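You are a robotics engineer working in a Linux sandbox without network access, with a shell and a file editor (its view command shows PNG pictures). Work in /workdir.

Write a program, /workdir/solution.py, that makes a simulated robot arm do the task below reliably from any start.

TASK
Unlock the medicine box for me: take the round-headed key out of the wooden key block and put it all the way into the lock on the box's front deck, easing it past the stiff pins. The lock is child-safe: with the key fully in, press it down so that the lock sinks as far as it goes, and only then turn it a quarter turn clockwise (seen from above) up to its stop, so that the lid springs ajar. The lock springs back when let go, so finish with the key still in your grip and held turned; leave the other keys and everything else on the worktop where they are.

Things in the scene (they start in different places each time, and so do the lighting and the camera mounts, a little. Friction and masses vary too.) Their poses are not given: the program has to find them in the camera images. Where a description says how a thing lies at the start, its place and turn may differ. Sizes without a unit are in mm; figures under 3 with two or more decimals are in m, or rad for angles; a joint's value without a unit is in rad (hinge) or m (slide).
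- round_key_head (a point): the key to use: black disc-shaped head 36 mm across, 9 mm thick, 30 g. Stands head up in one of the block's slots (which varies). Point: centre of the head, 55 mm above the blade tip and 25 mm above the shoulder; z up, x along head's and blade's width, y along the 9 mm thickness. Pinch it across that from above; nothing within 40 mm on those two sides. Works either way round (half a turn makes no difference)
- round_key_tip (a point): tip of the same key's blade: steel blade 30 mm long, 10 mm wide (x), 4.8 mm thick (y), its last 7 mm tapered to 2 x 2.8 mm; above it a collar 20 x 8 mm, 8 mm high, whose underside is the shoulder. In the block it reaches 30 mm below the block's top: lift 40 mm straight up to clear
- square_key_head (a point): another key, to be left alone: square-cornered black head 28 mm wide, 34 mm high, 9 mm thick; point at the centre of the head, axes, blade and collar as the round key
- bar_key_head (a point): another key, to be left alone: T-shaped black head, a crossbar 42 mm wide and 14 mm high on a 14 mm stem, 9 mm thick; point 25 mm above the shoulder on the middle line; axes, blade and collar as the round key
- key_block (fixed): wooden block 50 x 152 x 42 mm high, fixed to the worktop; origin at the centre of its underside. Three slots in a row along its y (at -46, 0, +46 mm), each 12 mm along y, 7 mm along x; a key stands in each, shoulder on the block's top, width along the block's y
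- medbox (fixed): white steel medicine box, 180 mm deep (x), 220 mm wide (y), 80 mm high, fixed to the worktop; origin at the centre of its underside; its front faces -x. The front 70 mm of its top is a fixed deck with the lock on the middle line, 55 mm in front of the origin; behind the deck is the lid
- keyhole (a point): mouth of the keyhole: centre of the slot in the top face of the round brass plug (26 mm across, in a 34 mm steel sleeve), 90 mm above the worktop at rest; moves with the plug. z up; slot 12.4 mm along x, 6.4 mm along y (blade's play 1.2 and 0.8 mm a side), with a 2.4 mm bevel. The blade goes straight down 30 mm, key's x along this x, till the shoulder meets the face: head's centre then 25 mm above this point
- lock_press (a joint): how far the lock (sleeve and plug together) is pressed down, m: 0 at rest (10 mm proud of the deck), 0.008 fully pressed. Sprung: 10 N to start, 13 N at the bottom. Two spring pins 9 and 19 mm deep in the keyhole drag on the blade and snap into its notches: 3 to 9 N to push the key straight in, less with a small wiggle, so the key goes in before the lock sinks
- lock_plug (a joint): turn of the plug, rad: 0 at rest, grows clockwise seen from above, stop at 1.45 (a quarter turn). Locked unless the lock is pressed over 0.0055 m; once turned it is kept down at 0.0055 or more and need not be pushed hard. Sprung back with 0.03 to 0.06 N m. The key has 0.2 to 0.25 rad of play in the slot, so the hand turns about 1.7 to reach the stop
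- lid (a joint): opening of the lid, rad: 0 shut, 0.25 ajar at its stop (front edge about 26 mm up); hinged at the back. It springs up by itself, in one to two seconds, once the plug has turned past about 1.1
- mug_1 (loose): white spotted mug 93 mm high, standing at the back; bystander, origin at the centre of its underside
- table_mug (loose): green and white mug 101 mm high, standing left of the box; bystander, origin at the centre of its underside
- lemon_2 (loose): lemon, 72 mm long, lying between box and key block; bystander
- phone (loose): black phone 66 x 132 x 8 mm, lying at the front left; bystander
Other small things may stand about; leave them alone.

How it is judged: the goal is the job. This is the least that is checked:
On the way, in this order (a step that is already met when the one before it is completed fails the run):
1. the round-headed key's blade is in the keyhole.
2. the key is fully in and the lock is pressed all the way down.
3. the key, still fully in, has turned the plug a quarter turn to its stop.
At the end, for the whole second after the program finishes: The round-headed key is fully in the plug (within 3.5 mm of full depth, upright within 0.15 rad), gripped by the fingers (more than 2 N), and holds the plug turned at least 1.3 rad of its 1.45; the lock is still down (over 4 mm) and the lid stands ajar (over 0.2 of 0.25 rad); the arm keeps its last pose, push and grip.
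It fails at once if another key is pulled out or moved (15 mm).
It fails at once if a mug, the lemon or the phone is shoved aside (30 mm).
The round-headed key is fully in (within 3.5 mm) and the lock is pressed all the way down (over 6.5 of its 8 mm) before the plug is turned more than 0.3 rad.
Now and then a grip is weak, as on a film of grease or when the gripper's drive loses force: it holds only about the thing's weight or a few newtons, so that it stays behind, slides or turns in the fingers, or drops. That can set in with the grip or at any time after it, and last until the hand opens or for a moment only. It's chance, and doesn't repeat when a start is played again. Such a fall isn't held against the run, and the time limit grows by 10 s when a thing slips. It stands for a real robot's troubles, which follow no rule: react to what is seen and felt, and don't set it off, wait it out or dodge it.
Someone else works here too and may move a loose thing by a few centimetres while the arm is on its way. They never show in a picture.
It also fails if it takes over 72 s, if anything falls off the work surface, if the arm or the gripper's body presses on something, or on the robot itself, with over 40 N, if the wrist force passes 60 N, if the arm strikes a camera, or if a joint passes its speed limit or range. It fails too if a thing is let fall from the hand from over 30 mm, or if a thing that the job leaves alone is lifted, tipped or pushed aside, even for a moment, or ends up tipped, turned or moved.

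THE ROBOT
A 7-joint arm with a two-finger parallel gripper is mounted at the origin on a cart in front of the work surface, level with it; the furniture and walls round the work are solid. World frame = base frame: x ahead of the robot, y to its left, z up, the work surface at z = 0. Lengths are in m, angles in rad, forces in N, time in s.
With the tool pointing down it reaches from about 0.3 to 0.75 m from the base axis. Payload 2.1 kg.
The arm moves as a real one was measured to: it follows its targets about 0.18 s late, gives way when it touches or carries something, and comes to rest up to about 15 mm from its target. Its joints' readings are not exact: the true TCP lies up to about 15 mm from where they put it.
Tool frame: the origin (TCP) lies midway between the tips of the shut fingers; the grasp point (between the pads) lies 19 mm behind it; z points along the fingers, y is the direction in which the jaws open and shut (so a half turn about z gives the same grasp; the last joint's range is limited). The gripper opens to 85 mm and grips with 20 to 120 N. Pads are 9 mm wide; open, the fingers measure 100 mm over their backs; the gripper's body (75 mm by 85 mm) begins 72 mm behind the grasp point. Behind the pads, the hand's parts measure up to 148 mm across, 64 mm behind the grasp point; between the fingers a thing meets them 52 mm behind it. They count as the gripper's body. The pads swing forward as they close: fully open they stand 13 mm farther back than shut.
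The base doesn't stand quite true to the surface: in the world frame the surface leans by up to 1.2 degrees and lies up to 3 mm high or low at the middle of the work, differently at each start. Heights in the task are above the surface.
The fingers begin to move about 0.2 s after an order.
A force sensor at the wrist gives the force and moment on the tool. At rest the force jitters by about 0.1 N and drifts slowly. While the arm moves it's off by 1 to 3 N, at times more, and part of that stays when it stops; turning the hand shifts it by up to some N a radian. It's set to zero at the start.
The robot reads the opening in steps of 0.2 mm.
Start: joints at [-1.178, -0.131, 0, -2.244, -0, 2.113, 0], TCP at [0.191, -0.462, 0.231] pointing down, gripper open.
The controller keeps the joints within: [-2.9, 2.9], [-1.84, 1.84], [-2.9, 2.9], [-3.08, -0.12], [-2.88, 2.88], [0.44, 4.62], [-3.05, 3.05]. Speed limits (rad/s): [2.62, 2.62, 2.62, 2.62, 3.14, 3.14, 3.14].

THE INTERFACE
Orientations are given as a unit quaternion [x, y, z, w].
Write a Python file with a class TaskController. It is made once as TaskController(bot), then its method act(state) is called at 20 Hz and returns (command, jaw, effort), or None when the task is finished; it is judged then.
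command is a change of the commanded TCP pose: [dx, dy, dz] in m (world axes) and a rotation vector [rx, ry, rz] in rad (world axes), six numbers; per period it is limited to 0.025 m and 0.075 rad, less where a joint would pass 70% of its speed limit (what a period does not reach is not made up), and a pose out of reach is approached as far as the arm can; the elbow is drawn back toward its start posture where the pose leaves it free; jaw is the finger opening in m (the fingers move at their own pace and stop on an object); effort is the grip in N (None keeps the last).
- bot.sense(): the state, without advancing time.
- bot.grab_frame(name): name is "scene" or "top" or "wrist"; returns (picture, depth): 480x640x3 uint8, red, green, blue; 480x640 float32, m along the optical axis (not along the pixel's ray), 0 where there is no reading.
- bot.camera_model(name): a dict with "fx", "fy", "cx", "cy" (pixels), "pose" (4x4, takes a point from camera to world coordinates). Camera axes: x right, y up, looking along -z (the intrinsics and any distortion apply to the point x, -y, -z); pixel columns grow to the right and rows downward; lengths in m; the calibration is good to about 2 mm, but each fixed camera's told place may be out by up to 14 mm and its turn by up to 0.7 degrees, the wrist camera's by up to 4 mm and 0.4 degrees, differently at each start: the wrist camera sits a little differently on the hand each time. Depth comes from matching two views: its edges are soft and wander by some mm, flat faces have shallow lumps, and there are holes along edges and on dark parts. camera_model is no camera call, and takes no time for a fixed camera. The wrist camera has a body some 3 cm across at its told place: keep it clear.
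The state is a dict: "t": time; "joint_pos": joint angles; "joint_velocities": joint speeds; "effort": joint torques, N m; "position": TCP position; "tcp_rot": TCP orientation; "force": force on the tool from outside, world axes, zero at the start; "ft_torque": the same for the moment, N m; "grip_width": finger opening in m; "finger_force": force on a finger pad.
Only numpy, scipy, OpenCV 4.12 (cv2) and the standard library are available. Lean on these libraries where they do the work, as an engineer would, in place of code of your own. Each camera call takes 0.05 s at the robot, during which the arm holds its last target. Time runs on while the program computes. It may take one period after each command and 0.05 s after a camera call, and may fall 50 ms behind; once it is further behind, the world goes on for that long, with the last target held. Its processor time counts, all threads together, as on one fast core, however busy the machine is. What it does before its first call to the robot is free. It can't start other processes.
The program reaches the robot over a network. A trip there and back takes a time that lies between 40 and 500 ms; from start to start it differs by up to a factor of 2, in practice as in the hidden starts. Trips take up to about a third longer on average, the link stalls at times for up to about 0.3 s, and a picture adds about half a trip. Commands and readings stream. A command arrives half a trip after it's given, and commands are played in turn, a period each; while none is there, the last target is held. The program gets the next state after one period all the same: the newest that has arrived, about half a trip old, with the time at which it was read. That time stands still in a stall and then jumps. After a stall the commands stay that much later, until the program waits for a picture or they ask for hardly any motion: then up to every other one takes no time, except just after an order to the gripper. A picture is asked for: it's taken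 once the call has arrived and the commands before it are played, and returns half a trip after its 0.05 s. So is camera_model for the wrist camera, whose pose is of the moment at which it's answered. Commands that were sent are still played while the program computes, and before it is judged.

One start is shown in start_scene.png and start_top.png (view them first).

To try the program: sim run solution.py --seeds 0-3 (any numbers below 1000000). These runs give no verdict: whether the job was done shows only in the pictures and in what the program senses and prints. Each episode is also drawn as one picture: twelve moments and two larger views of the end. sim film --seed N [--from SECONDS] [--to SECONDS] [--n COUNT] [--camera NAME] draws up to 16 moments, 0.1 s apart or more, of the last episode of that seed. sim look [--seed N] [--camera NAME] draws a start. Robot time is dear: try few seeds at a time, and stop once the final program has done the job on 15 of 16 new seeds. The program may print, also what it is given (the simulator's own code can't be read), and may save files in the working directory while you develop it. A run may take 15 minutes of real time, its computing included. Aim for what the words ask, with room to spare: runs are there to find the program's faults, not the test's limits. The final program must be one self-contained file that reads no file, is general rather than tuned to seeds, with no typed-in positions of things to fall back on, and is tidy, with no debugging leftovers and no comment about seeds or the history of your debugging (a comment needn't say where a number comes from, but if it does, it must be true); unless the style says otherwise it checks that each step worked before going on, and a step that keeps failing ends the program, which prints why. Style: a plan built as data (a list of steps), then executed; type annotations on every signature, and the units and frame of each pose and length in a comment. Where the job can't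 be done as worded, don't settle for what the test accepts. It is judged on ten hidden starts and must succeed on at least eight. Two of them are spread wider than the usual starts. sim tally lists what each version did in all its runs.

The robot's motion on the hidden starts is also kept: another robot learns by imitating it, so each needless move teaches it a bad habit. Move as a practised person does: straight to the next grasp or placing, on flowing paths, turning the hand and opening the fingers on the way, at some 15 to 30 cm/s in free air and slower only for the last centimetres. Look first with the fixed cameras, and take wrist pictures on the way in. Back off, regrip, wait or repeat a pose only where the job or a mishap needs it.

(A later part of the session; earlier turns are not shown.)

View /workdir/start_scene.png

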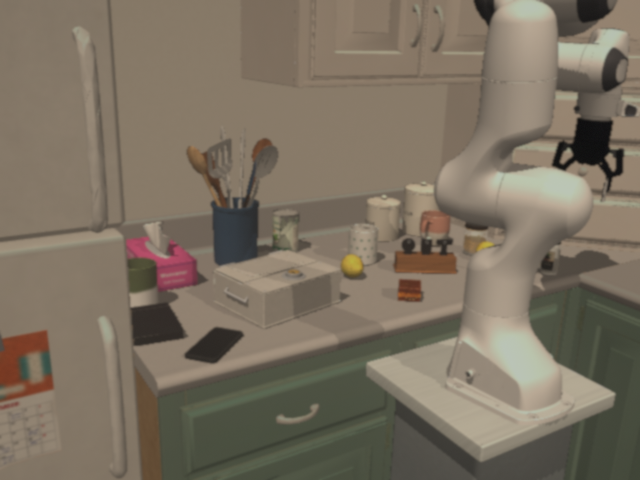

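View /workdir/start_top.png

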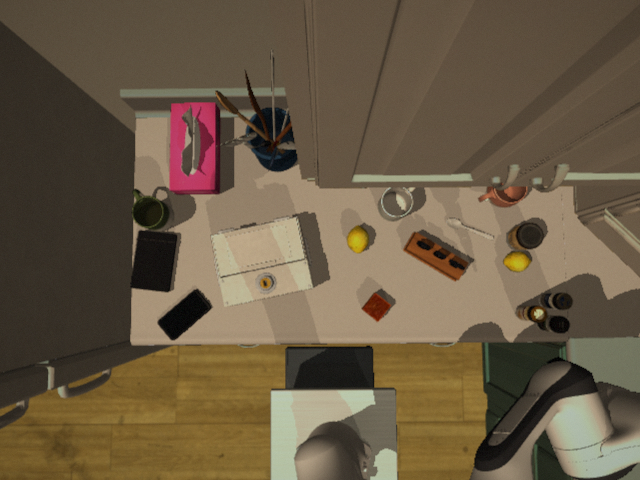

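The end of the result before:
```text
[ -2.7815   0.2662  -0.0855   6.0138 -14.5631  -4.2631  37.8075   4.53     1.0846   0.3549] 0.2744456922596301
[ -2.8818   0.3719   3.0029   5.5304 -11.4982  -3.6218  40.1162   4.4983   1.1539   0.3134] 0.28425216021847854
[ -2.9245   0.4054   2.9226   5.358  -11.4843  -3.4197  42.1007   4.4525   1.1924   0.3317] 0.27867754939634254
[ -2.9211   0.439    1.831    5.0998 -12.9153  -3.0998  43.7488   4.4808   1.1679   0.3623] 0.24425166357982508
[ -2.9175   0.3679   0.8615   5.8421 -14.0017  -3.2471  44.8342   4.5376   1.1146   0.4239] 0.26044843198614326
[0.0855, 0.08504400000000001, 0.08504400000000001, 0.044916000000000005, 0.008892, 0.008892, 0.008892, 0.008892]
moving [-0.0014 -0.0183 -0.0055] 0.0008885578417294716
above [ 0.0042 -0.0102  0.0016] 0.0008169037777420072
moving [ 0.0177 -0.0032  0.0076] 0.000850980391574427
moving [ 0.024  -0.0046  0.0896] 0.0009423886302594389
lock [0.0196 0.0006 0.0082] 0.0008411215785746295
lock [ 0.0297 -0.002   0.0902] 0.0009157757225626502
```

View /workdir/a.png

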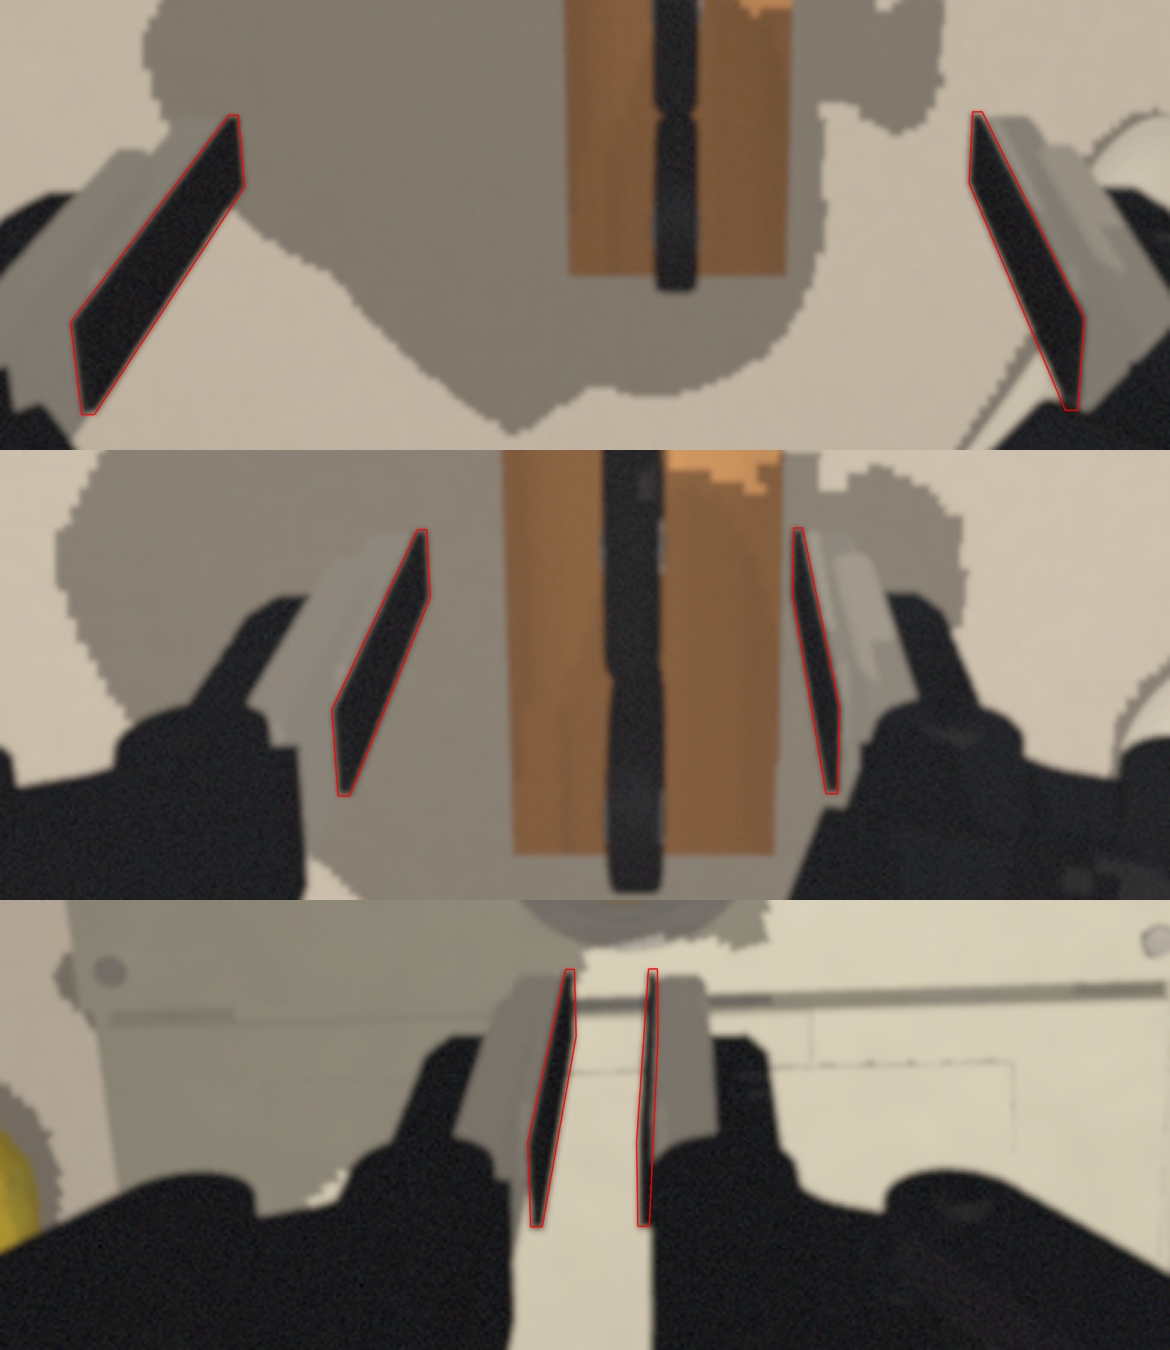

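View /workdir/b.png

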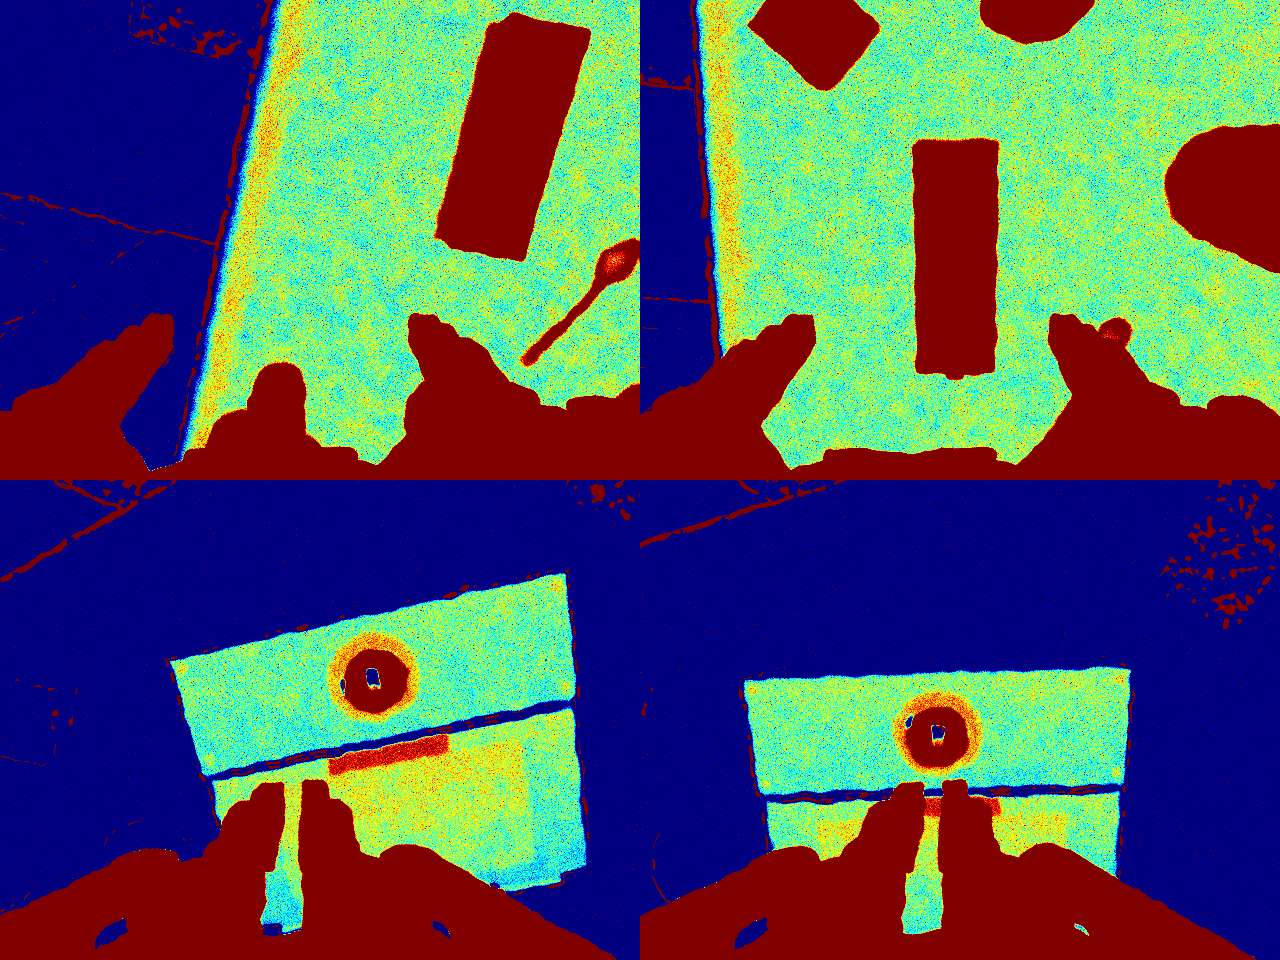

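```bash
cd /workdir; cat > solution.py <<'E'
"""Unlock the medicine box: fetch the round-headed key, put it in, press the lock down, turn it.

Units are m, rad, N and s. "World" is the robot's base frame as its joint readings give it. The
top camera finds the key block and the lock roughly; the wrist camera, corrected on the finger
pads, finds them exactly on the way in; the wrist force guides the key in the lock.
"""
from __future__ import annotations

import itertools
from collections import deque
from dataclasses import dataclass
from typing import Any, Callable, Iterator, Sequence

import cv2
import numpy as np
from scipy.interpolate import CubicHermiteSpline
from scipy.optimize import least_squares
from scipy.spatial.transform import Rotation

Array = np.ndarray
State = dict[str, Any]
Ticks = Iterator[None]  # a motion: it yields once per control period

cv2.setNumThreads(1)

PERIOD = 0.05  # s
UP = np.array([0.0, 0.0, 1.0])

# Sizes of the things, m.
BLOCK_SIZE = (0.050, 0.152)  # block frame x, y
BLOCK_HEIGHT = 0.042
SLOT_OFFSETS = (-0.046, 0.0, 0.046)  # along the row of keys
BOX_SIZE = (0.180, 0.220)  # box frame x, y
BOX_HEIGHT = 0.080
LOCK_PROUD = 0.010  # plug's face above the deck, at rest
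LOCK_TRAVEL = 0.008
PLUG_RADIUS = 0.013
HEAD_RADIUS = 0.018
HEAD_THICKNESS = 0.009
HEAD_HEIGHT = 0.025  # head's centre above the shoulder
BLADE_LENGTH = 0.030

# The hand, tool frame, m.
PAD_X = (-0.0045, 0.0045)
PAD_THICKNESS = 0.0011
PAD_Z_OPEN = (-0.0575, -0.0135)  # with the jaws fully open
JAW_OPEN = 0.085
JAW_READY = 0.040
HEAD_IN_HAND = np.array([0.0, 0.0, -0.015])  # where the head's centre is meant to be held
GRIP_FORCE = 80.0  # N

TRAVEL_SPEED = 0.20  # mean speed in free air, m/s
TURN_SPEED = 0.9  # mean turning speed in free air, rad/s
ARM_LAG = 0.18  # s
PRESS_FORCE = 18.0  # N; the lock's spring gives 13 N at the bottom


class Setback(Exception):
    """A step did not work."""


# ---------------------------------------------------------------------------------- geometry

def heading(yaw: float) -> Array:
    """Level unit vector at this angle (rad) from the world's x."""
    return np.array([np.cos(yaw), np.sin(yaw), 0.0])


def nearest_half_turn(yaw: float, wanted: float) -> float:
    """The angle (rad) that equals yaw up to half turns and lies nearest to wanted."""
    return wanted + (yaw - wanted + np.pi / 2) % np.pi - np.pi / 2


def hand_pose(position: Array, normal: Array, yaw: float) -> Array:
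    """Hand pose [x, y, z (m), tilt about x, tilt about y, yaw (rad)], world, pointing along -normal."""
    return np.array([*position, -normal[1], normal[0], yaw])


def orientation(pose: Array) -> Rotation:
    """Tool-to-world rotation of a hand pose."""
    return Rotation.from_rotvec([pose[3], pose[4], 0.0]) * Rotation.from_euler("xz", [np.pi, pose[5]])


def tool_frame(state: State) -> Array:
    """Tool-to-world transform (4x4, m) as read."""
    frame = np.eye(4)
    frame[:3, :3] = Rotation.from_quat(state["tcp_rot"]).as_matrix()
    frame[:3, 3] = state["position"]
    return frame


def transform(frame: Array, points: Array) -> Array:
    return points @ frame[:3, :3].T + frame[:3, 3]


def cuboid(xs: Sequence[float], ys: Sequence[float], zs: Sequence[float]) -> Array:
    return np.array(list(itertools.product(xs, ys, zs)))


def circle(radius: float) -> Array:
    angles = np.linspace(0.0, 2 * np.pi, 40, endpoint=False)
    return radius * np.c_[np.cos(angles), np.sin(angles)]


@dataclass(frozen=True)
class Plane:
    """A nearly level plane, world."""
    point: Array  # m
    normal: Array  # unit, upward

    def height(self, points: Array) -> Array:
        return (points - self.point) @ self.normal

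    def raised(self, height: float) -> Plane:
        return Plane(self.point + height * self.normal, self.normal)

    def foot(self, point: Array) -> Array:
        return point - self.height(point) * self.normal


def fit_plane(points: Array, level: float) -> Plane:
    """The plane of most of the points (world, m) that lie near the height z = level (m)."""
    points = points[np.abs(points[:, 2] - level) < 0.035]
    if len(points) < 200:
        raise Setback("the worktop is not in view")
    design = np.c_[points[:, :2], np.ones(len(points))]
    slope = np.array([0.0, 0.0, np.median(points[:, 2])])
    for tolerance in (0.012, 0.007, 0.004, 0.003):
        near = np.abs(points[:, 2] - design @ slope) < tolerance
        slope = np.linalg.lstsq(design[near], points[near, 2], rcond=None)[0]
    normal = np.array([-slope[0], -slope[1], 1.0])
    return Plane(points[near].mean(axis=0), normal / np.linalg.norm(normal))


@dataclass(frozen=True)
class Site:
    """A place on a fixed thing, world."""
    point: Array  # m
    normal: Array  # the thing's up
    yaw: float  # rad; direction of the width of a key that stands there

    def frame(self) -> Array:
        """Transform (4x4, m) from the frame of a key whose shoulder is at the point to the world."""
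        across = np.cross(self.normal, heading(self.yaw))
        across /= np.linalg.norm(across)
        frame = np.eye(4)
        frame[:3] = np.c_[np.cross(across, self.normal), across, self.normal, self.point]
        return frame

    def moved(self, shift: Array) -> Site:
        return Site(self.point + shift, self.normal, self.yaw)


# Convex parts of each key's black head: vertices in the key's frame, origin at the shoulder, m.
FACES = (-HEAD_THICKNESS / 2, HEAD_THICKNESS / 2)
COLLAR = cuboid((-0.010, 0.010), (-0.004, 0.004), (0.0, 0.008))
DISC = np.array([[x, y, HEAD_HEIGHT + z] for x, z in circle(HEAD_RADIUS) for y in FACES])
KEY_SHAPES = {
    "round": (COLLAR, DISC),
    "square": (COLLAR, cuboid((-0.014, 0.014), FACES, (0.008, 0.041))),
    "bar": (COLLAR, cuboid((-0.007, 0.007), FACES, (0.008, 0.028)), cuboid((-0.021, 0.021), FACES, (0.028, 0.041))),
}


# -------------------------------------------------------------------------------- perception

@dataclass(frozen=True)
class View:
    """A picture and the camera that took it."""
    rgb: Array
    depth: Array  # m along the optical axis, 0 for no reading
    lens: dict[str, Any]  # fx, fy, cx, cy in pixels
    pose: Array  # camera to world, 4x4, m

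    def project(self, points: Array) -> Array:
        """Pixels (column, row) of world points (m)."""
        x, y, z = ((points - self.pose[:3, 3]) @ self.pose[:3, :3]).T
        return np.stack([self.lens["cx"] - self.lens["fx"] * x / z, self.lens["cy"] + self.lens["fy"] * y / z], -1)

    def rays(self, pixels: Array) -> Array:
        """World directions through the pixels, scaled to unit depth."""
        x = (pixels[..., 0] - self.lens["cx"]) / self.lens["fx"]
        y = (self.lens["cy"] - pixels[..., 1]) / self.lens["fy"]
        return np.stack([x, y, -np.ones_like(x)], -1) @ self.pose[:3, :3].T

    def cloud(self, stride: int) -> Array:
        """World point (m) of every stride-th pixel, NaN where there is no reading."""
        rows, columns = np.mgrid[:self.depth.shape[0]:stride, :self.depth.shape[1]:stride]
        depth = self.depth[::stride, ::stride, None]
        return self.pose[:3, 3] + self.rays(np.stack([columns, rows], -1)) * np.where(depth > 0, depth, np.nan)

    def on_plane(self, pixels: Array, plane: Plane) -> Array:
        """World points (m) where the pixels' rays meet the plane."""
        rays, eye = self.rays(pixels), self.pose[:3, 3]
        return eye - rays * (plane.height(eye) / (rays @ plane.normal))[..., None]

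    def shifted(self, point: Array, shift: Array, normal: Array) -> Array:
        """The world point (m), level with this one, that is seen shift pixels away from it."""
        return self.on_plane(self.project(point) + shift, Plane(point, normal))


def gradient(image: Array) -> Array:
    return np.dstack([cv2.Sobel(image, cv2.CV_32F, 1, 0, scale=0.125), cv2.Sobel(image, cv2.CV_32F, 0, 1, scale=0.125)])


class Edges:
    """Edge directions of an image, for finding outlines that are darker than their surroundings."""

    def __init__(self, image: Array, faint: float) -> None:
        slope = gradient(image.astype(np.float32))
        self.field = slope / (np.hypot(slope[..., 0], slope[..., 1]) + np.float32(faint))[..., None]

    @classmethod
    def of_black(cls, view: View) -> Edges:
        return cls(cv2.cvtColor(view.rgb, cv2.COLOR_RGB2GRAY), faint=5.0)

    @classmethod
    def of_brass(cls, view: View) -> Edges:
        red, blue = view.rgb[..., 0].astype(np.float32), view.rgb[..., 2].astype(np.float32)
        return cls(cv2.GaussianBlur((blue - red) / (blue + red + 30), (3, 3), 0), faint=0.03)

    def scores(self, parts: Sequence[Array], reach: int) -> Array:
        """Agreement (-1 to 1) with the outline of convex parts (pixels) at each shift up to reach pixels."""
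        vertices = np.vstack(parts)
        corner = np.floor(vertices.min(axis=0)) - 4
        width, height = (vertices.max(axis=0) - corner + 5).astype(int)
        outside = np.full((height, width), 255, np.uint8)
        for part in parts:
            hull = cv2.convexHull(np.round((part - corner) * 16).astype(np.int32))
            cv2.fillConvexPoly(outside, hull, 0, cv2.LINE_AA, 4)
        outline = gradient(outside.astype(np.float32))
        window = cv2.warpAffine(self.field, np.c_[np.eye(2), reach - corner], (width + 2 * reach, height + 2 * reach),
                                flags=cv2.INTER_NEAREST)
        return cv2.matchTemplate(window, outline, cv2.TM_CCORR) / np.linalg.norm(outline, axis=2).sum()


def peak(scores: Array) -> tuple[Array, float]:
    """Best shift (pixels, refined by a parabola) in a map of scores, and its score."""
    _, best, _, (column, row) = cv2.minMaxLoc(scores[1:-1, 1:-1])
    shift = np.array([column, row]) + 1.0 - len(scores) // 2
    for axis, (before, at, after) in enumerate((scores[row + 1, column:column + 3], scores[row:row + 3, column + 1])):
        shift[axis] += np.clip((after - before) / max(2 * (2 * at - before - after), 1e-6), -1, 1)
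    return shift, best


def find_rectangle(view: View, mask: Array, plane: Plane, size: tuple[float, float], name: str) -> tuple[Site, Array]:
    """The blob of the mask that best fits a rectangle (short, long side, m) on the plane, and its pixels.

    The site's yaw is that of the short side."""
    mask = cv2.morphologyEx(mask.astype(np.uint8), cv2.MORPH_CLOSE, np.ones((5, 5), np.uint8))
    mask = cv2.morphologyEx(mask, cv2.MORPH_OPEN, np.ones((3, 3), np.uint8))
    candidates = []
    for contour in cv2.findContours(mask, cv2.RETR_EXTERNAL, cv2.CHAIN_APPROX_SIMPLE)[0]:
        rim = view.on_plane(contour[:, 0].astype(float), plane)
        centre, sides, degrees = cv2.minAreaRect(rim[:, :2].astype(np.float32))
        yaw = np.radians(degrees) + (np.pi / 2 if sides[0] > sides[1] else 0.0)
        site = Site(plane.foot(np.array([*centre, rim[:, 2].mean()])), plane.normal, yaw)
        candidates.append((np.abs(np.sort(sides) - size).sum(), site, contour))
    misfit, site, contour = min(candidates, key=lambda candidate: candidate[0], default=(np.inf, None, None))
    if misfit > 0.3 * sum(size):
        raise Setback(f"the top camera does not see the {name}")
    return site, cv2.drawContours(np.zeros_like(mask), [contour], 0, 1, cv2.FILLED) > 0


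def survey_worktop(view: View) -> tuple[Site, Site]:
    """From the top camera: the centre of the block's top, and the keyhole."""
    cloud = view.cloud(1)
    in_reach = (cloud[..., 0] > 0.2) & (np.hypot(cloud[..., 0], cloud[..., 1]) < 0.85)
    worktop = fit_plane(cloud[in_reach][::7], 0.0)
    height = np.where(in_reach, worktop.height(cloud), np.nan)
    hue, saturation, value = cv2.split(cv2.cvtColor(view.rgb, cv2.COLOR_RGB2HSV))

    wood = (hue < 19) & (saturation > 110) & (value > 30) & (height > 0.02) & (height < 0.09)
    block, _ = find_rectangle(view, wood, worktop.raised(BLOCK_HEIGHT), BLOCK_SIZE, "key block")

    box_top = np.abs(height - BOX_HEIGHT) < 0.018
    box, on_box = find_rectangle(view, box_top, worktop.raised(BOX_HEIGHT), BOX_SIZE, "medicine box")
    face = worktop.raised(BOX_HEIGHT + LOCK_PROUD)
    brass = Edges.of_brass(view)
    found = []
    for yaw in (box.yaw, box.yaw + np.pi):
        guess = Site(face.foot(box.point - 0.055 * heading(yaw)), face.normal, yaw)
        found.append(match_plug(view, brass, guess, reach=8))
    lock, score = max(found, key=lambda match: match[1])
    if score < 0.15:
        raise Setback("the top camera does not see the lock")
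    return (Site(block.point, block.normal, block.yaw + np.pi / 2),
            Site(lock.point, lock.normal, nearest_half_turn(lock.yaw, 0.0)))


def match_plug(view: View, brass: Edges, guess: Site, reach: int) -> tuple[Site, float]:
    """The keyhole, searched up to reach pixels from the guess and level with it, and the match's score."""
    rim = transform(guess.frame(), np.c_[circle(PLUG_RADIUS), np.zeros(40)])
    shift, score = peak(brass.scores([view.project(rim)], reach))
    return Site(view.shifted(guess.point, shift, guess.normal), guess.normal, guess.yaw), score


def calibrate_mount(view: View) -> Array:
    """Camera-to-tool transform (4x4, m), shifted so that the open pads lie where they are seen.

    The view's pose is the told camera-to-tool transform."""
    black = Edges.of_black(view)
    pads = [cuboid(PAD_X, (side * JAW_OPEN / 2, side * (JAW_OPEN / 2 + PAD_THICKNESS)), PAD_Z_OPEN) for side in (-1, 1)]
    centres = np.array([pad.mean(axis=0) for pad in pads])
    offset = np.zeros(3)
    for reach in (28, 6, 3):
        matches = [peak(black.scores([view.project(pad - offset)], reach)) for pad in pads]
        seen = view.project(centres - offset) + [shift for shift, _ in matches]
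        offset = least_squares(lambda trial: (view.project(centres - trial) - seen).ravel(), offset, method="lm").x
    if min(score for _, score in matches) < 0.2 or np.linalg.norm(offset) > 0.008:
        raise Setback("the wrist camera does not see the finger pads")
    mount = view.pose.copy()
    mount[:3, 3] += offset
    return mount


def worktop_near(view: View, site: Site, height: float) -> Plane:
    """The worktop round a site that is about height (m) above it."""
    cloud = view.cloud(5).reshape(-1, 3)
    near = np.linalg.norm(cloud[:, :2] - site.point[:2], axis=1) < 0.25
    return fit_plane(cloud[near], site.point[2] - height)


def key_outline(view: View, block: Site, slot: int, shape: str) -> list[Array]:
    return [view.project(transform(block.frame(), part + [SLOT_OFFSETS[slot], 0, 0])) for part in KEY_SHAPES[shape]]


def identify_keys(view: View, guess: Site) -> tuple[Site, tuple[str, ...]]:
    """From a slanting wrist view: the centre of the block's top, and the shape of the key in each slot."""
    top = worktop_near(view, guess, BLOCK_HEIGHT).raised(BLOCK_HEIGHT)
    block = Site(top.foot(guess.point), top.normal, guess.yaw)
    black = Edges.of_black(view)
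    for reach in (70, 10):
        maps = {(slot, shape): black.scores(key_outline(view, block, slot, shape), reach)
                for slot in range(3) for shape in KEY_SHAPES}
        lenient = {key: cv2.dilate(scores, np.ones((7, 7), np.uint8)) for key, scores in maps.items()}
        totals = {order: sum(lenient[key] for key in enumerate(order)) / 3 for order in itertools.permutations(KEY_SHAPES)}
        runner_up, order = sorted(totals, key=lambda order: totals[order].max())[-2:]
        shift, score = peak(cv2.GaussianBlur(totals[order], (7, 7), 0))
        heads = block.point + HEAD_HEIGHT * block.normal
        block = block.moved(view.shifted(heads, shift, block.normal) - heads)
    print("keys", order, score, totals[order].max(), runner_up, totals[runner_up].max())
    if score < 0.3:
        raise Setback("the wrist camera does not see the keys")
    ends = [view.shifted(transform(block.frame(), np.array([SLOT_OFFSETS[slot], 0, HEAD_HEIGHT])) , peak(maps[slot, order[slot]])[0], block.normal)
            for slot in (0, 2)]
    row = ends[1] - ends[0]
    return Site(block.point, block.normal, nearest_half_turn(np.arctan2(row[1], row[0]), block.yaw)), order


def locate_keys(view: View, guess: Site, order: Sequence[str]) -> Site:
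    """From a close wrist view: the centre of the block's top, by the outline of its row of keys."""
    top = worktop_near(view, guess, BLOCK_HEIGHT).raised(BLOCK_HEIGHT)
    block = Site(top.foot(guess.point), top.normal, guess.yaw)
    black = Edges.of_black(view)
    for reach in (24, 4):
        outline = [part for slot, shape in enumerate(order) for part in key_outline(view, block, slot, shape)]
        shift, score = peak(black.scores(outline, reach))
        heads = block.point + HEAD_HEIGHT * block.normal
        block = block.moved(view.shifted(heads, shift, block.normal) - heads)
    print("row", score, block.point - guess.point)
    if score < 0.2:
        raise Setback("the wrist camera has lost the keys")
    return block


def locate_lock(view: View, guess: Site, reach: int) -> Site:
    """From a wrist view: the keyhole at rest, searched up to reach pixels from the guess."""
    worktop = worktop_near(view, guess, BOX_HEIGHT + LOCK_PROUD)
    face = worktop.raised(BOX_HEIGHT + LOCK_PROUD)
    brass = Edges.of_brass(view)
    lock, _ = match_plug(view, brass, Site(face.foot(guess.point), face.normal, guess.yaw), reach)
    x, y, z = transform(np.linalg.inv(lock.frame()), view.cloud(4).reshape(-1, 3)).T
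    deck = (np.abs(x) < 0.025) & (np.abs(y) > 0.032) & (np.abs(y) < 0.09) & (np.abs(z + LOCK_PROUD) < 0.006)
    if deck.sum() < 50:
        raise Setback("the wrist camera does not see the box's deck")
    lock, score = match_plug(view, brass, lock.moved((np.median(z[deck]) + LOCK_PROUD) * lock.normal), 5)
    print("lock", score, lock.point - guess.point, np.median(z[deck]), lock.normal)
    if score < 0.2:
        raise Setback("the wrist camera does not see the lock")
    return lock


# ------------------------------------------------------------------------------------ motion

class Arm:
    """Makes the soft, sticky arm follow a reference hand pose (see hand_pose), and works the gripper."""

    def __init__(self, state: State) -> None:
        tool_x = tool_frame(state)[:3, 0]
        self.state = state
        self.reference = hand_pose(state["position"], UP, np.arctan2(tool_x[1], tool_x[0]))
        self.velocity = np.zeros(6)  # of the reference, per s
        self.pose = self.reference.copy()  # as read
        self.error = np.zeros(6)  # where the arm should be by now, less where it is
        self.trim = np.zeros(6)  # added to the reference to cancel friction and sag
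        self.servoed = np.ones(6)  # 1 for each coordinate that is held by feedback
        self.jaw = JAW_OPEN  # m
        self.trip = 0.1  # network round trip, s
        self.elapsed = 0.0  # s between the last two states
        self._target = self.reference.copy()
        self._playing = self.reference.copy()
        self._expected = self.reference.copy()
        self._under_way: deque[tuple[float, Array]] = deque()
        self._nudge = np.zeros(6)

    def observe(self, state: State) -> None:
        """Take in a new state and update the feedback."""
        start, self.elapsed, self.state = self.state["t"], state["t"] - self.state["t"], state
        for moment in np.linspace(start, state["t"], 6)[1:]:
            while self._under_way and self._under_way[0][0] <= moment:
                self._playing = self._under_way.popleft()[1]
            self._expected += (self._playing - self._expected) * -np.expm1(-self.elapsed / 5 / ARM_LAG)
        tool = tool_frame(state)
        turned = (np.arctan2(tool[1, 0], tool[0, 0]) - self.pose[5] + np.pi) % (2 * np.pi) - np.pi
        self.pose = hand_pose(state["position"], -tool[:3, 2], self.pose[5] + turned)
        self.error = self._expected - self.pose
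        pace = np.abs(self._playing - self._expected) / ARM_LAG
        trusted = self.servoed * self.error / (1 + (pace / [0.06, 0.06, 0.06, 1, 1, 0.3]) ** 2)
        gain = 0.55 / (self.trip + 0.1)  # 1/s
        self.trim += gain * min(self.elapsed, 2 * PERIOD) * trusted
        self.trim = np.clip(self.trim, -TRIM_LIMIT, TRIM_LIMIT)
        self._nudge = gain * ARM_LAG * trusted

    def command(self) -> Array:
        """This period's change of the commanded pose: m and a rotation vector, world."""
        change = self.reference + self.trim + self._nudge - self._target
        for part, limit in ((slice(0, 3), 0.022), (slice(3, 6), 0.072)):
            change[part] *= min(1.0, limit / max(np.linalg.norm(change[part]), 1e-9))
        turn = orientation(self._target + change) * orientation(self._target).inv()
        self._target = self._target + change
        self._under_way.append((self.state["t"] + self.trip, self.reference.copy()))
        return np.r_[change[:3], turn.as_rotvec()]

    def glide(self, goal: Array, speed: float, passing: Array | None = None) -> Ticks:
        """Move smoothly to a hand pose at a mean speed (m/s); stop, or pass it at a velocity (world, m/s)."""
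        change = goal - self.reference
        duration = max(np.linalg.norm(change[:3]) / speed, abs(change[5]) / TURN_SPEED, 0.3)
        periods = int(np.ceil(duration / PERIOD))
        final = np.zeros(6) if passing is None else np.r_[passing, 0.0, 0.0, 0.0]
        path = CubicHermiteSpline([0.0, periods * PERIOD], [self.reference, goal], [self.velocity, final])
        for time in PERIOD * np.arange(1, periods + 1):
            self.reference, self.velocity = path(time), path(time, 1)
            yield

    def hold(self, limit: float, until: Callable[[], bool] = lambda: False) -> Ticks:
        """Stay until the condition is met, at most limit (s)."""
        self.velocity = np.zeros(6)
        for _ in range(round(limit / PERIOD)):
            if until():
                return
            yield

    def off_target(self) -> Array:
        """How far (m) the TCP is from the reference, along the tool's axes."""
        return np.abs(orientation(self.reference).inv().apply(self.reference[:3] - self.pose[:3]))


TRIM_LIMIT = np.array([0.025, 0.025, 0.025, 0.08, 0.08, 0.08])


# -------------------------------------------------------------------------------------- task

class Job:
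    """What is known about the scene, and the steps of the task."""

    block: Site  # centre of the block's top
    lock: Site  # keyhole at rest
    order: tuple[str, ...]  # shape of the key in each slot
    lens: dict[str, Any]  # of the wrist camera
    mount: Array  # wrist camera to tool, 4x4, m

    def __init__(self, bot: Any) -> None:
        self.bot = bot
        self.arm = Arm(bot.sense())
        self.head = HEAD_IN_HAND.copy()  # centre of the held key's head, tool frame, m
        self.tare = np.zeros(3)  # force reading with nothing touched, world, N

    def look(self) -> View:
        rgb, depth = self.bot.grab_frame("wrist")
        state = self.bot.sense()
        self.arm.observe(state)
        return View(rgb, depth, self.lens, tool_frame(state) @ self.mount)

    def holding_at(self, site: Site, height: float) -> Array:
        """Hand pose that holds the key with its shoulder height (m) above the site."""
        pose = hand_pose(site.point + (height + HEAD_HEIGHT) * site.normal, site.normal, site.yaw)
        pose[:3] -= orientation(pose).apply(self.head)
        return pose

    def slot(self) -> Site:
        """Mouth of the round key's slot."""
        return self.block.moved(SLOT_OFFSETS[self.order.index("round")] * self.block.frame()[:3, 0])

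    def survey(self) -> Ticks:
        """Find block and lock with the top camera and correct the wrist camera's mount."""
        top = self.bot.camera_model("top")
        overhead = View(*self.bot.grab_frame("top"), top, top["pose"])
        first = self.bot.sense()["t"]
        rgb, depth = self.bot.grab_frame("wrist")
        second = self.bot.sense()["t"]
        self.lens = self.bot.camera_model("wrist")
        state = self.bot.sense()
        self.arm.trip = float(np.clip(min((second - first - 0.05) / 1.5, state["t"] - second), 0.04, 0.5))
        self.mount = calibrate_mount(View(rgb, depth, self.lens, np.linalg.inv(tool_frame(state)) @ self.lens["pose"]))
        block, self.lock = survey_worktop(overhead)
        self.block = Site(block.point, block.normal, nearest_half_turn(block.yaw, self.arm.pose[5]))
        yield

    def find_key(self) -> Ticks:
        """Come in from the side of the row of keys, where their shapes show, and pick out the round one."""
        along, across, normal = self.block.frame()[:3, :3].T
        inward = across * np.sign(across @ (self.block.point - self.arm.reference[:3]))
        viewpoint = self.holding_at(self.block.moved(0.03 * along - 0.10 * inward), 0.125)
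        yield from self.arm.glide(viewpoint, TRAVEL_SPEED, passing=0.15 * inward - 0.03 * normal)
        block, self.order = identify_keys(self.look(), self.block)
        self.lock = self.lock.moved(block.point - self.block.point)
        self.block = block

    def grasp(self) -> Ticks:
        """Come down astride the round key and pinch its head."""
        arm = self.arm
        arm.jaw = JAW_READY
        self.head = HEAD_IN_HAND.copy()
        yield from arm.glide(self.holding_at(self.slot(), 0.050), 0.14, passing=-0.05 * self.block.normal)
        self.block = locate_keys(self.look(), self.block, self.order)
        yield from arm.glide(self.holding_at(self.slot(), 0.0), 0.06)
        yield from arm.hold(1.5, lambda: (arm.off_target() < [0.002, 0.002, 0.003]).all())
        arm.jaw = 0.0
        yield from arm.hold(1.5, lambda: arm.state["finger_force"] > 0.5 * GRIP_FORCE)
        self.head = transform(np.linalg.inv(tool_frame(arm.state)), self.slot().point + HEAD_HEIGHT * self.block.normal)
        print("head", self.head)
        self.head[1] = 0.0

    def carry(self) -> Ticks:
        """Draw the key straight out of its slot and carry it toward the lock."""
        arm, normal = self.arm, self.block.normal
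        lifted = arm.reference + np.r_[0.07 * normal, 0.0, 0.0, 0.0]
        yield from arm.glide(lifted, 0.09, passing=0.16 * normal)
        onward = (self.lock.point - self.block.point) * [1, 1, 0]
        onward /= np.linalg.norm(onward)
        viewpoint = self.holding_at(self.lock.moved(-0.06 * onward), BLADE_LENGTH + 0.05)
        yield from arm.glide(viewpoint, TRAVEL_SPEED, passing=0.13 * onward - 0.02 * normal)
        self.lock = locate_lock(self.look(), self.lock, reach=70)

    def aim(self) -> Ticks:
        """Bring the key's tip just over the keyhole."""
        arm = self.arm
        yield from arm.glide(self.holding_at(self.lock, BLADE_LENGTH + 0.018), 0.08, passing=-0.025 * self.lock.normal)
        self.lock = locate_lock(self.look(), self.lock, reach=25)
        yield from arm.glide(self.holding_at(self.lock, BLADE_LENGTH + 0.005), 0.025)
        yield from arm.hold(2.0, lambda: (arm.off_target() < [0.002, 0.001, 0.005]).all())
        self.lock = locate_lock(self.look(), self.lock, reach=25)
        self.tare = arm.state["force"].copy()

    def insert(self) -> Ticks:
        arm = self.arm
        arm.servoed[2] = 0.0
        for tick in range(120):
            force = arm.state["force"] - self.tare
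            height = arm.pose[2] - self.holding_at(self.lock, 0.0)[2]
            if force[2] > PRESS_FORCE - 2 or height < -0.012:
                break
            if height < BLADE_LENGTH - 0.007:
                arm.servoed[:2] = 0.0
                arm.reference[:2] += 0.0015 * PERIOD * (force[:2] - np.clip(force[:2], -1, 1))
            arm.reference[:3] -= 0.025 * PERIOD * self.lock.normal
            if tick in (18, 30):
                self.look()
            yield
        yield from arm.hold(0.5)
        self.look()
        print("pressed", arm.pose[2] - self.holding_at(self.lock, 0.0)[2], arm.state["force"] - self.tare)

    def turn(self) -> Ticks:
        arm = self.arm
        arm.servoed[5] = 0.0
        for tick in range(120):
            force = arm.state["force"] - self.tare
            if arm.state["ft_torque"][2] > 0.25 or self.lock.yaw - arm.reference[5] > 1.95:
                break
            arm.reference[:2] += 0.0015 * PERIOD * (force[:2] - np.clip(force[:2], -1, 1))
            arm.reference[5] -= PERIOD * (1.0 if self.lock.yaw - arm.reference[5] < 1.5 else 0.25)
            yield
        yield from arm.hold(1.0)
        self.look()
        print("turned", self.lock.yaw - arm.pose[5], arm.state["ft_torque"])


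@dataclass(frozen=True)
class Step:
    name: str
    run: Callable[[Job], Ticks]


PLAN = [Step("survey", Job.survey), Step("find key", Job.find_key), Step("grasp", Job.grasp), Step("carry", Job.carry),
        Step("aim", Job.aim), Step("insert", Job.insert), Step("turn", Job.turn)]


class TaskController:
    def __init__(self, bot: Any) -> None:
        self.job = Job(bot)
        self.ticks = self.execute()

    def execute(self) -> Ticks:
        for step in PLAN:
            try:
                print(step.name, self.job.arm.state["t"])
                yield from step.run(self.job)
            except Setback as setback:
                print(setback)
                return

    def act(self, state: State) -> tuple[Array, float, float] | None:
        arm = self.job.arm
        arm.observe(state)
        for _ in self.ticks:
            return arm.command(), arm.jaw, GRIP_FORCE
        return None
E
cat > v5.py <<'E'
import pickle,glob,time,numpy as np
from solution import *
np.set_printoptions(precision=4,suppress=True,linewidth=150)
for f in sorted(glob.glob('data/start_*')):
    d=pickle.load(open(f,'rb')); M=np.linalg.inv(tool_frame(d['state']))@d['wrist_cam']['pose']
    t=time.time(); m=calibrate_mount(View(*d['wrist'],d['wrist_cam'],M)); t1=time.time()
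    b,l=survey_worktop(View(*d['top'],d['top_cam'],d['top_cam']['pose']))
    print((m-M)[:3,3]*1e3,b.point,round(b.yaw,3),l.point,round(l.yaw,3),t1-t,time.time()-t1)
log,pics=pickle.load(open(sorted(glob.glob('data/p2_*'))[-1],'rb')); cam=d['wrist_cam']
for k in (0,1,2): m=calibrate_mount(View(*pics[k][1],cam,M)); print((m-M)[:3,3]*1e3)
V=lambda k:View(*pics[k][1],cam,tool_frame(pics[k][2])@m)
g=Site(np.array([0.4546,-0.2502,0.047]),UP,.0446-np.pi/2)
t=time.time();b,o=identify_keys(V(1),g);print(b,time.time()-t)
for k in (2,3): t=time.time();print(locate_keys(V(k),b,o),time.time()-t)
g=Site(np.array([0.43728156,0.1202262,0.09950571]),UP,-.25)
for k in (4,5,6): t=time.time();print(locate_lock(V(k),g,70),time.time()-t)
T=np.array([l[0]['t'] for l in log]);P=np.array([l[0]['position'] for l in log])
for k in (1,4):
    i=pics[k][3];print(T[i-2:i+3],pics[k][2]['t']);print(P[i-2:i+3],pics[k][2]['position'])
E
python3 v5.py
```

```text
[ 0.0804 -0.1609  3.8058] [ 0.4649 -0.2124  0.042 ] 4.447 [0.408  0.1097 0.0888] 0.04 0.025888442993164062 0.06280708312988281
[-2.2743  0.8848  3.3104] [ 0.4535 -0.2501  0.0471] 1.644 [0.4387 0.1198 0.0994] -0.246 0.0225677490234375 0.04036378860473633
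[-1.8026 -3.0057  2.7273] [ 0.4838 -0.2454  0.034 ] 4.519 [0.4891 0.1659 0.0848] 0.222 0.020216703414916992 0.04079461097717285
[-2.975   0.2273  1.3054] [ 0.4776 -0.2438  0.0483] 4.435 [0.4566 0.1948 0.1042] -0.23 0.018217086791992188 0.03974556922912598
[-0.4145  0.9037  5.1291] [ 0.3868 -0.3572  0.0486] 4.615 [0.4123 0.103  0.095 ] -0.047 0.017998933792114258 0.041895389556884766
[2.8262 0.6845 0.5297] [ 0.3329 -0.2967  0.0297] 4.516 [0.4345 0.117  0.0843] -0.094 0.01645636558532715 0.038269996643066406
[ 0.6417 -0.2784 -0.8816] [ 0.415  -0.3238  0.0299] 4.554 [0.4462 0.0997 0.0765] -0.224 0.017774105072021484 0.043688297271728516
[-0.2873 -1.4218  2.9384] [ 0.4848 -0.248   0.0367] 4.564 [0.4466 0.0933 0.0898] -0.136 0.020290613174438477 0.044510841369628906
[-2.2888  0.8975  3.3103]
[-2.5024  0.9039  2.6586]
[-2.5716  0.9069  2.601 ]
keys ('square', 'bar', 'round') 0.6638355851173401 0.6653767 ('round', 'bar', 'square') 0.5674144
Site(point=array([ 0.4734, -0.2534,  0.0385]), normal=array([0.0014, 0.0183, 0.9998]), yaw=np.float64(-1.5476253965011395)) 0.05733537673950195
row 0.16926971077919006 [-0.0018  0.0097  0.0051]
Traceback (most recent call last):
  File "/workdir/v5.py", line 14, in <module>
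    for k in (2,3): t=time.time();print(locate_keys(V(k),b,o),time.time()-t)
                                        ~~~~~~~~~~~^^^^^^^^^^
  File "/workdir/solution.py", line 363, in locate_keys
    raise Setback("the wrist camera has lost the keys")
solution.Setback: the wrist camera has lost the keys
```

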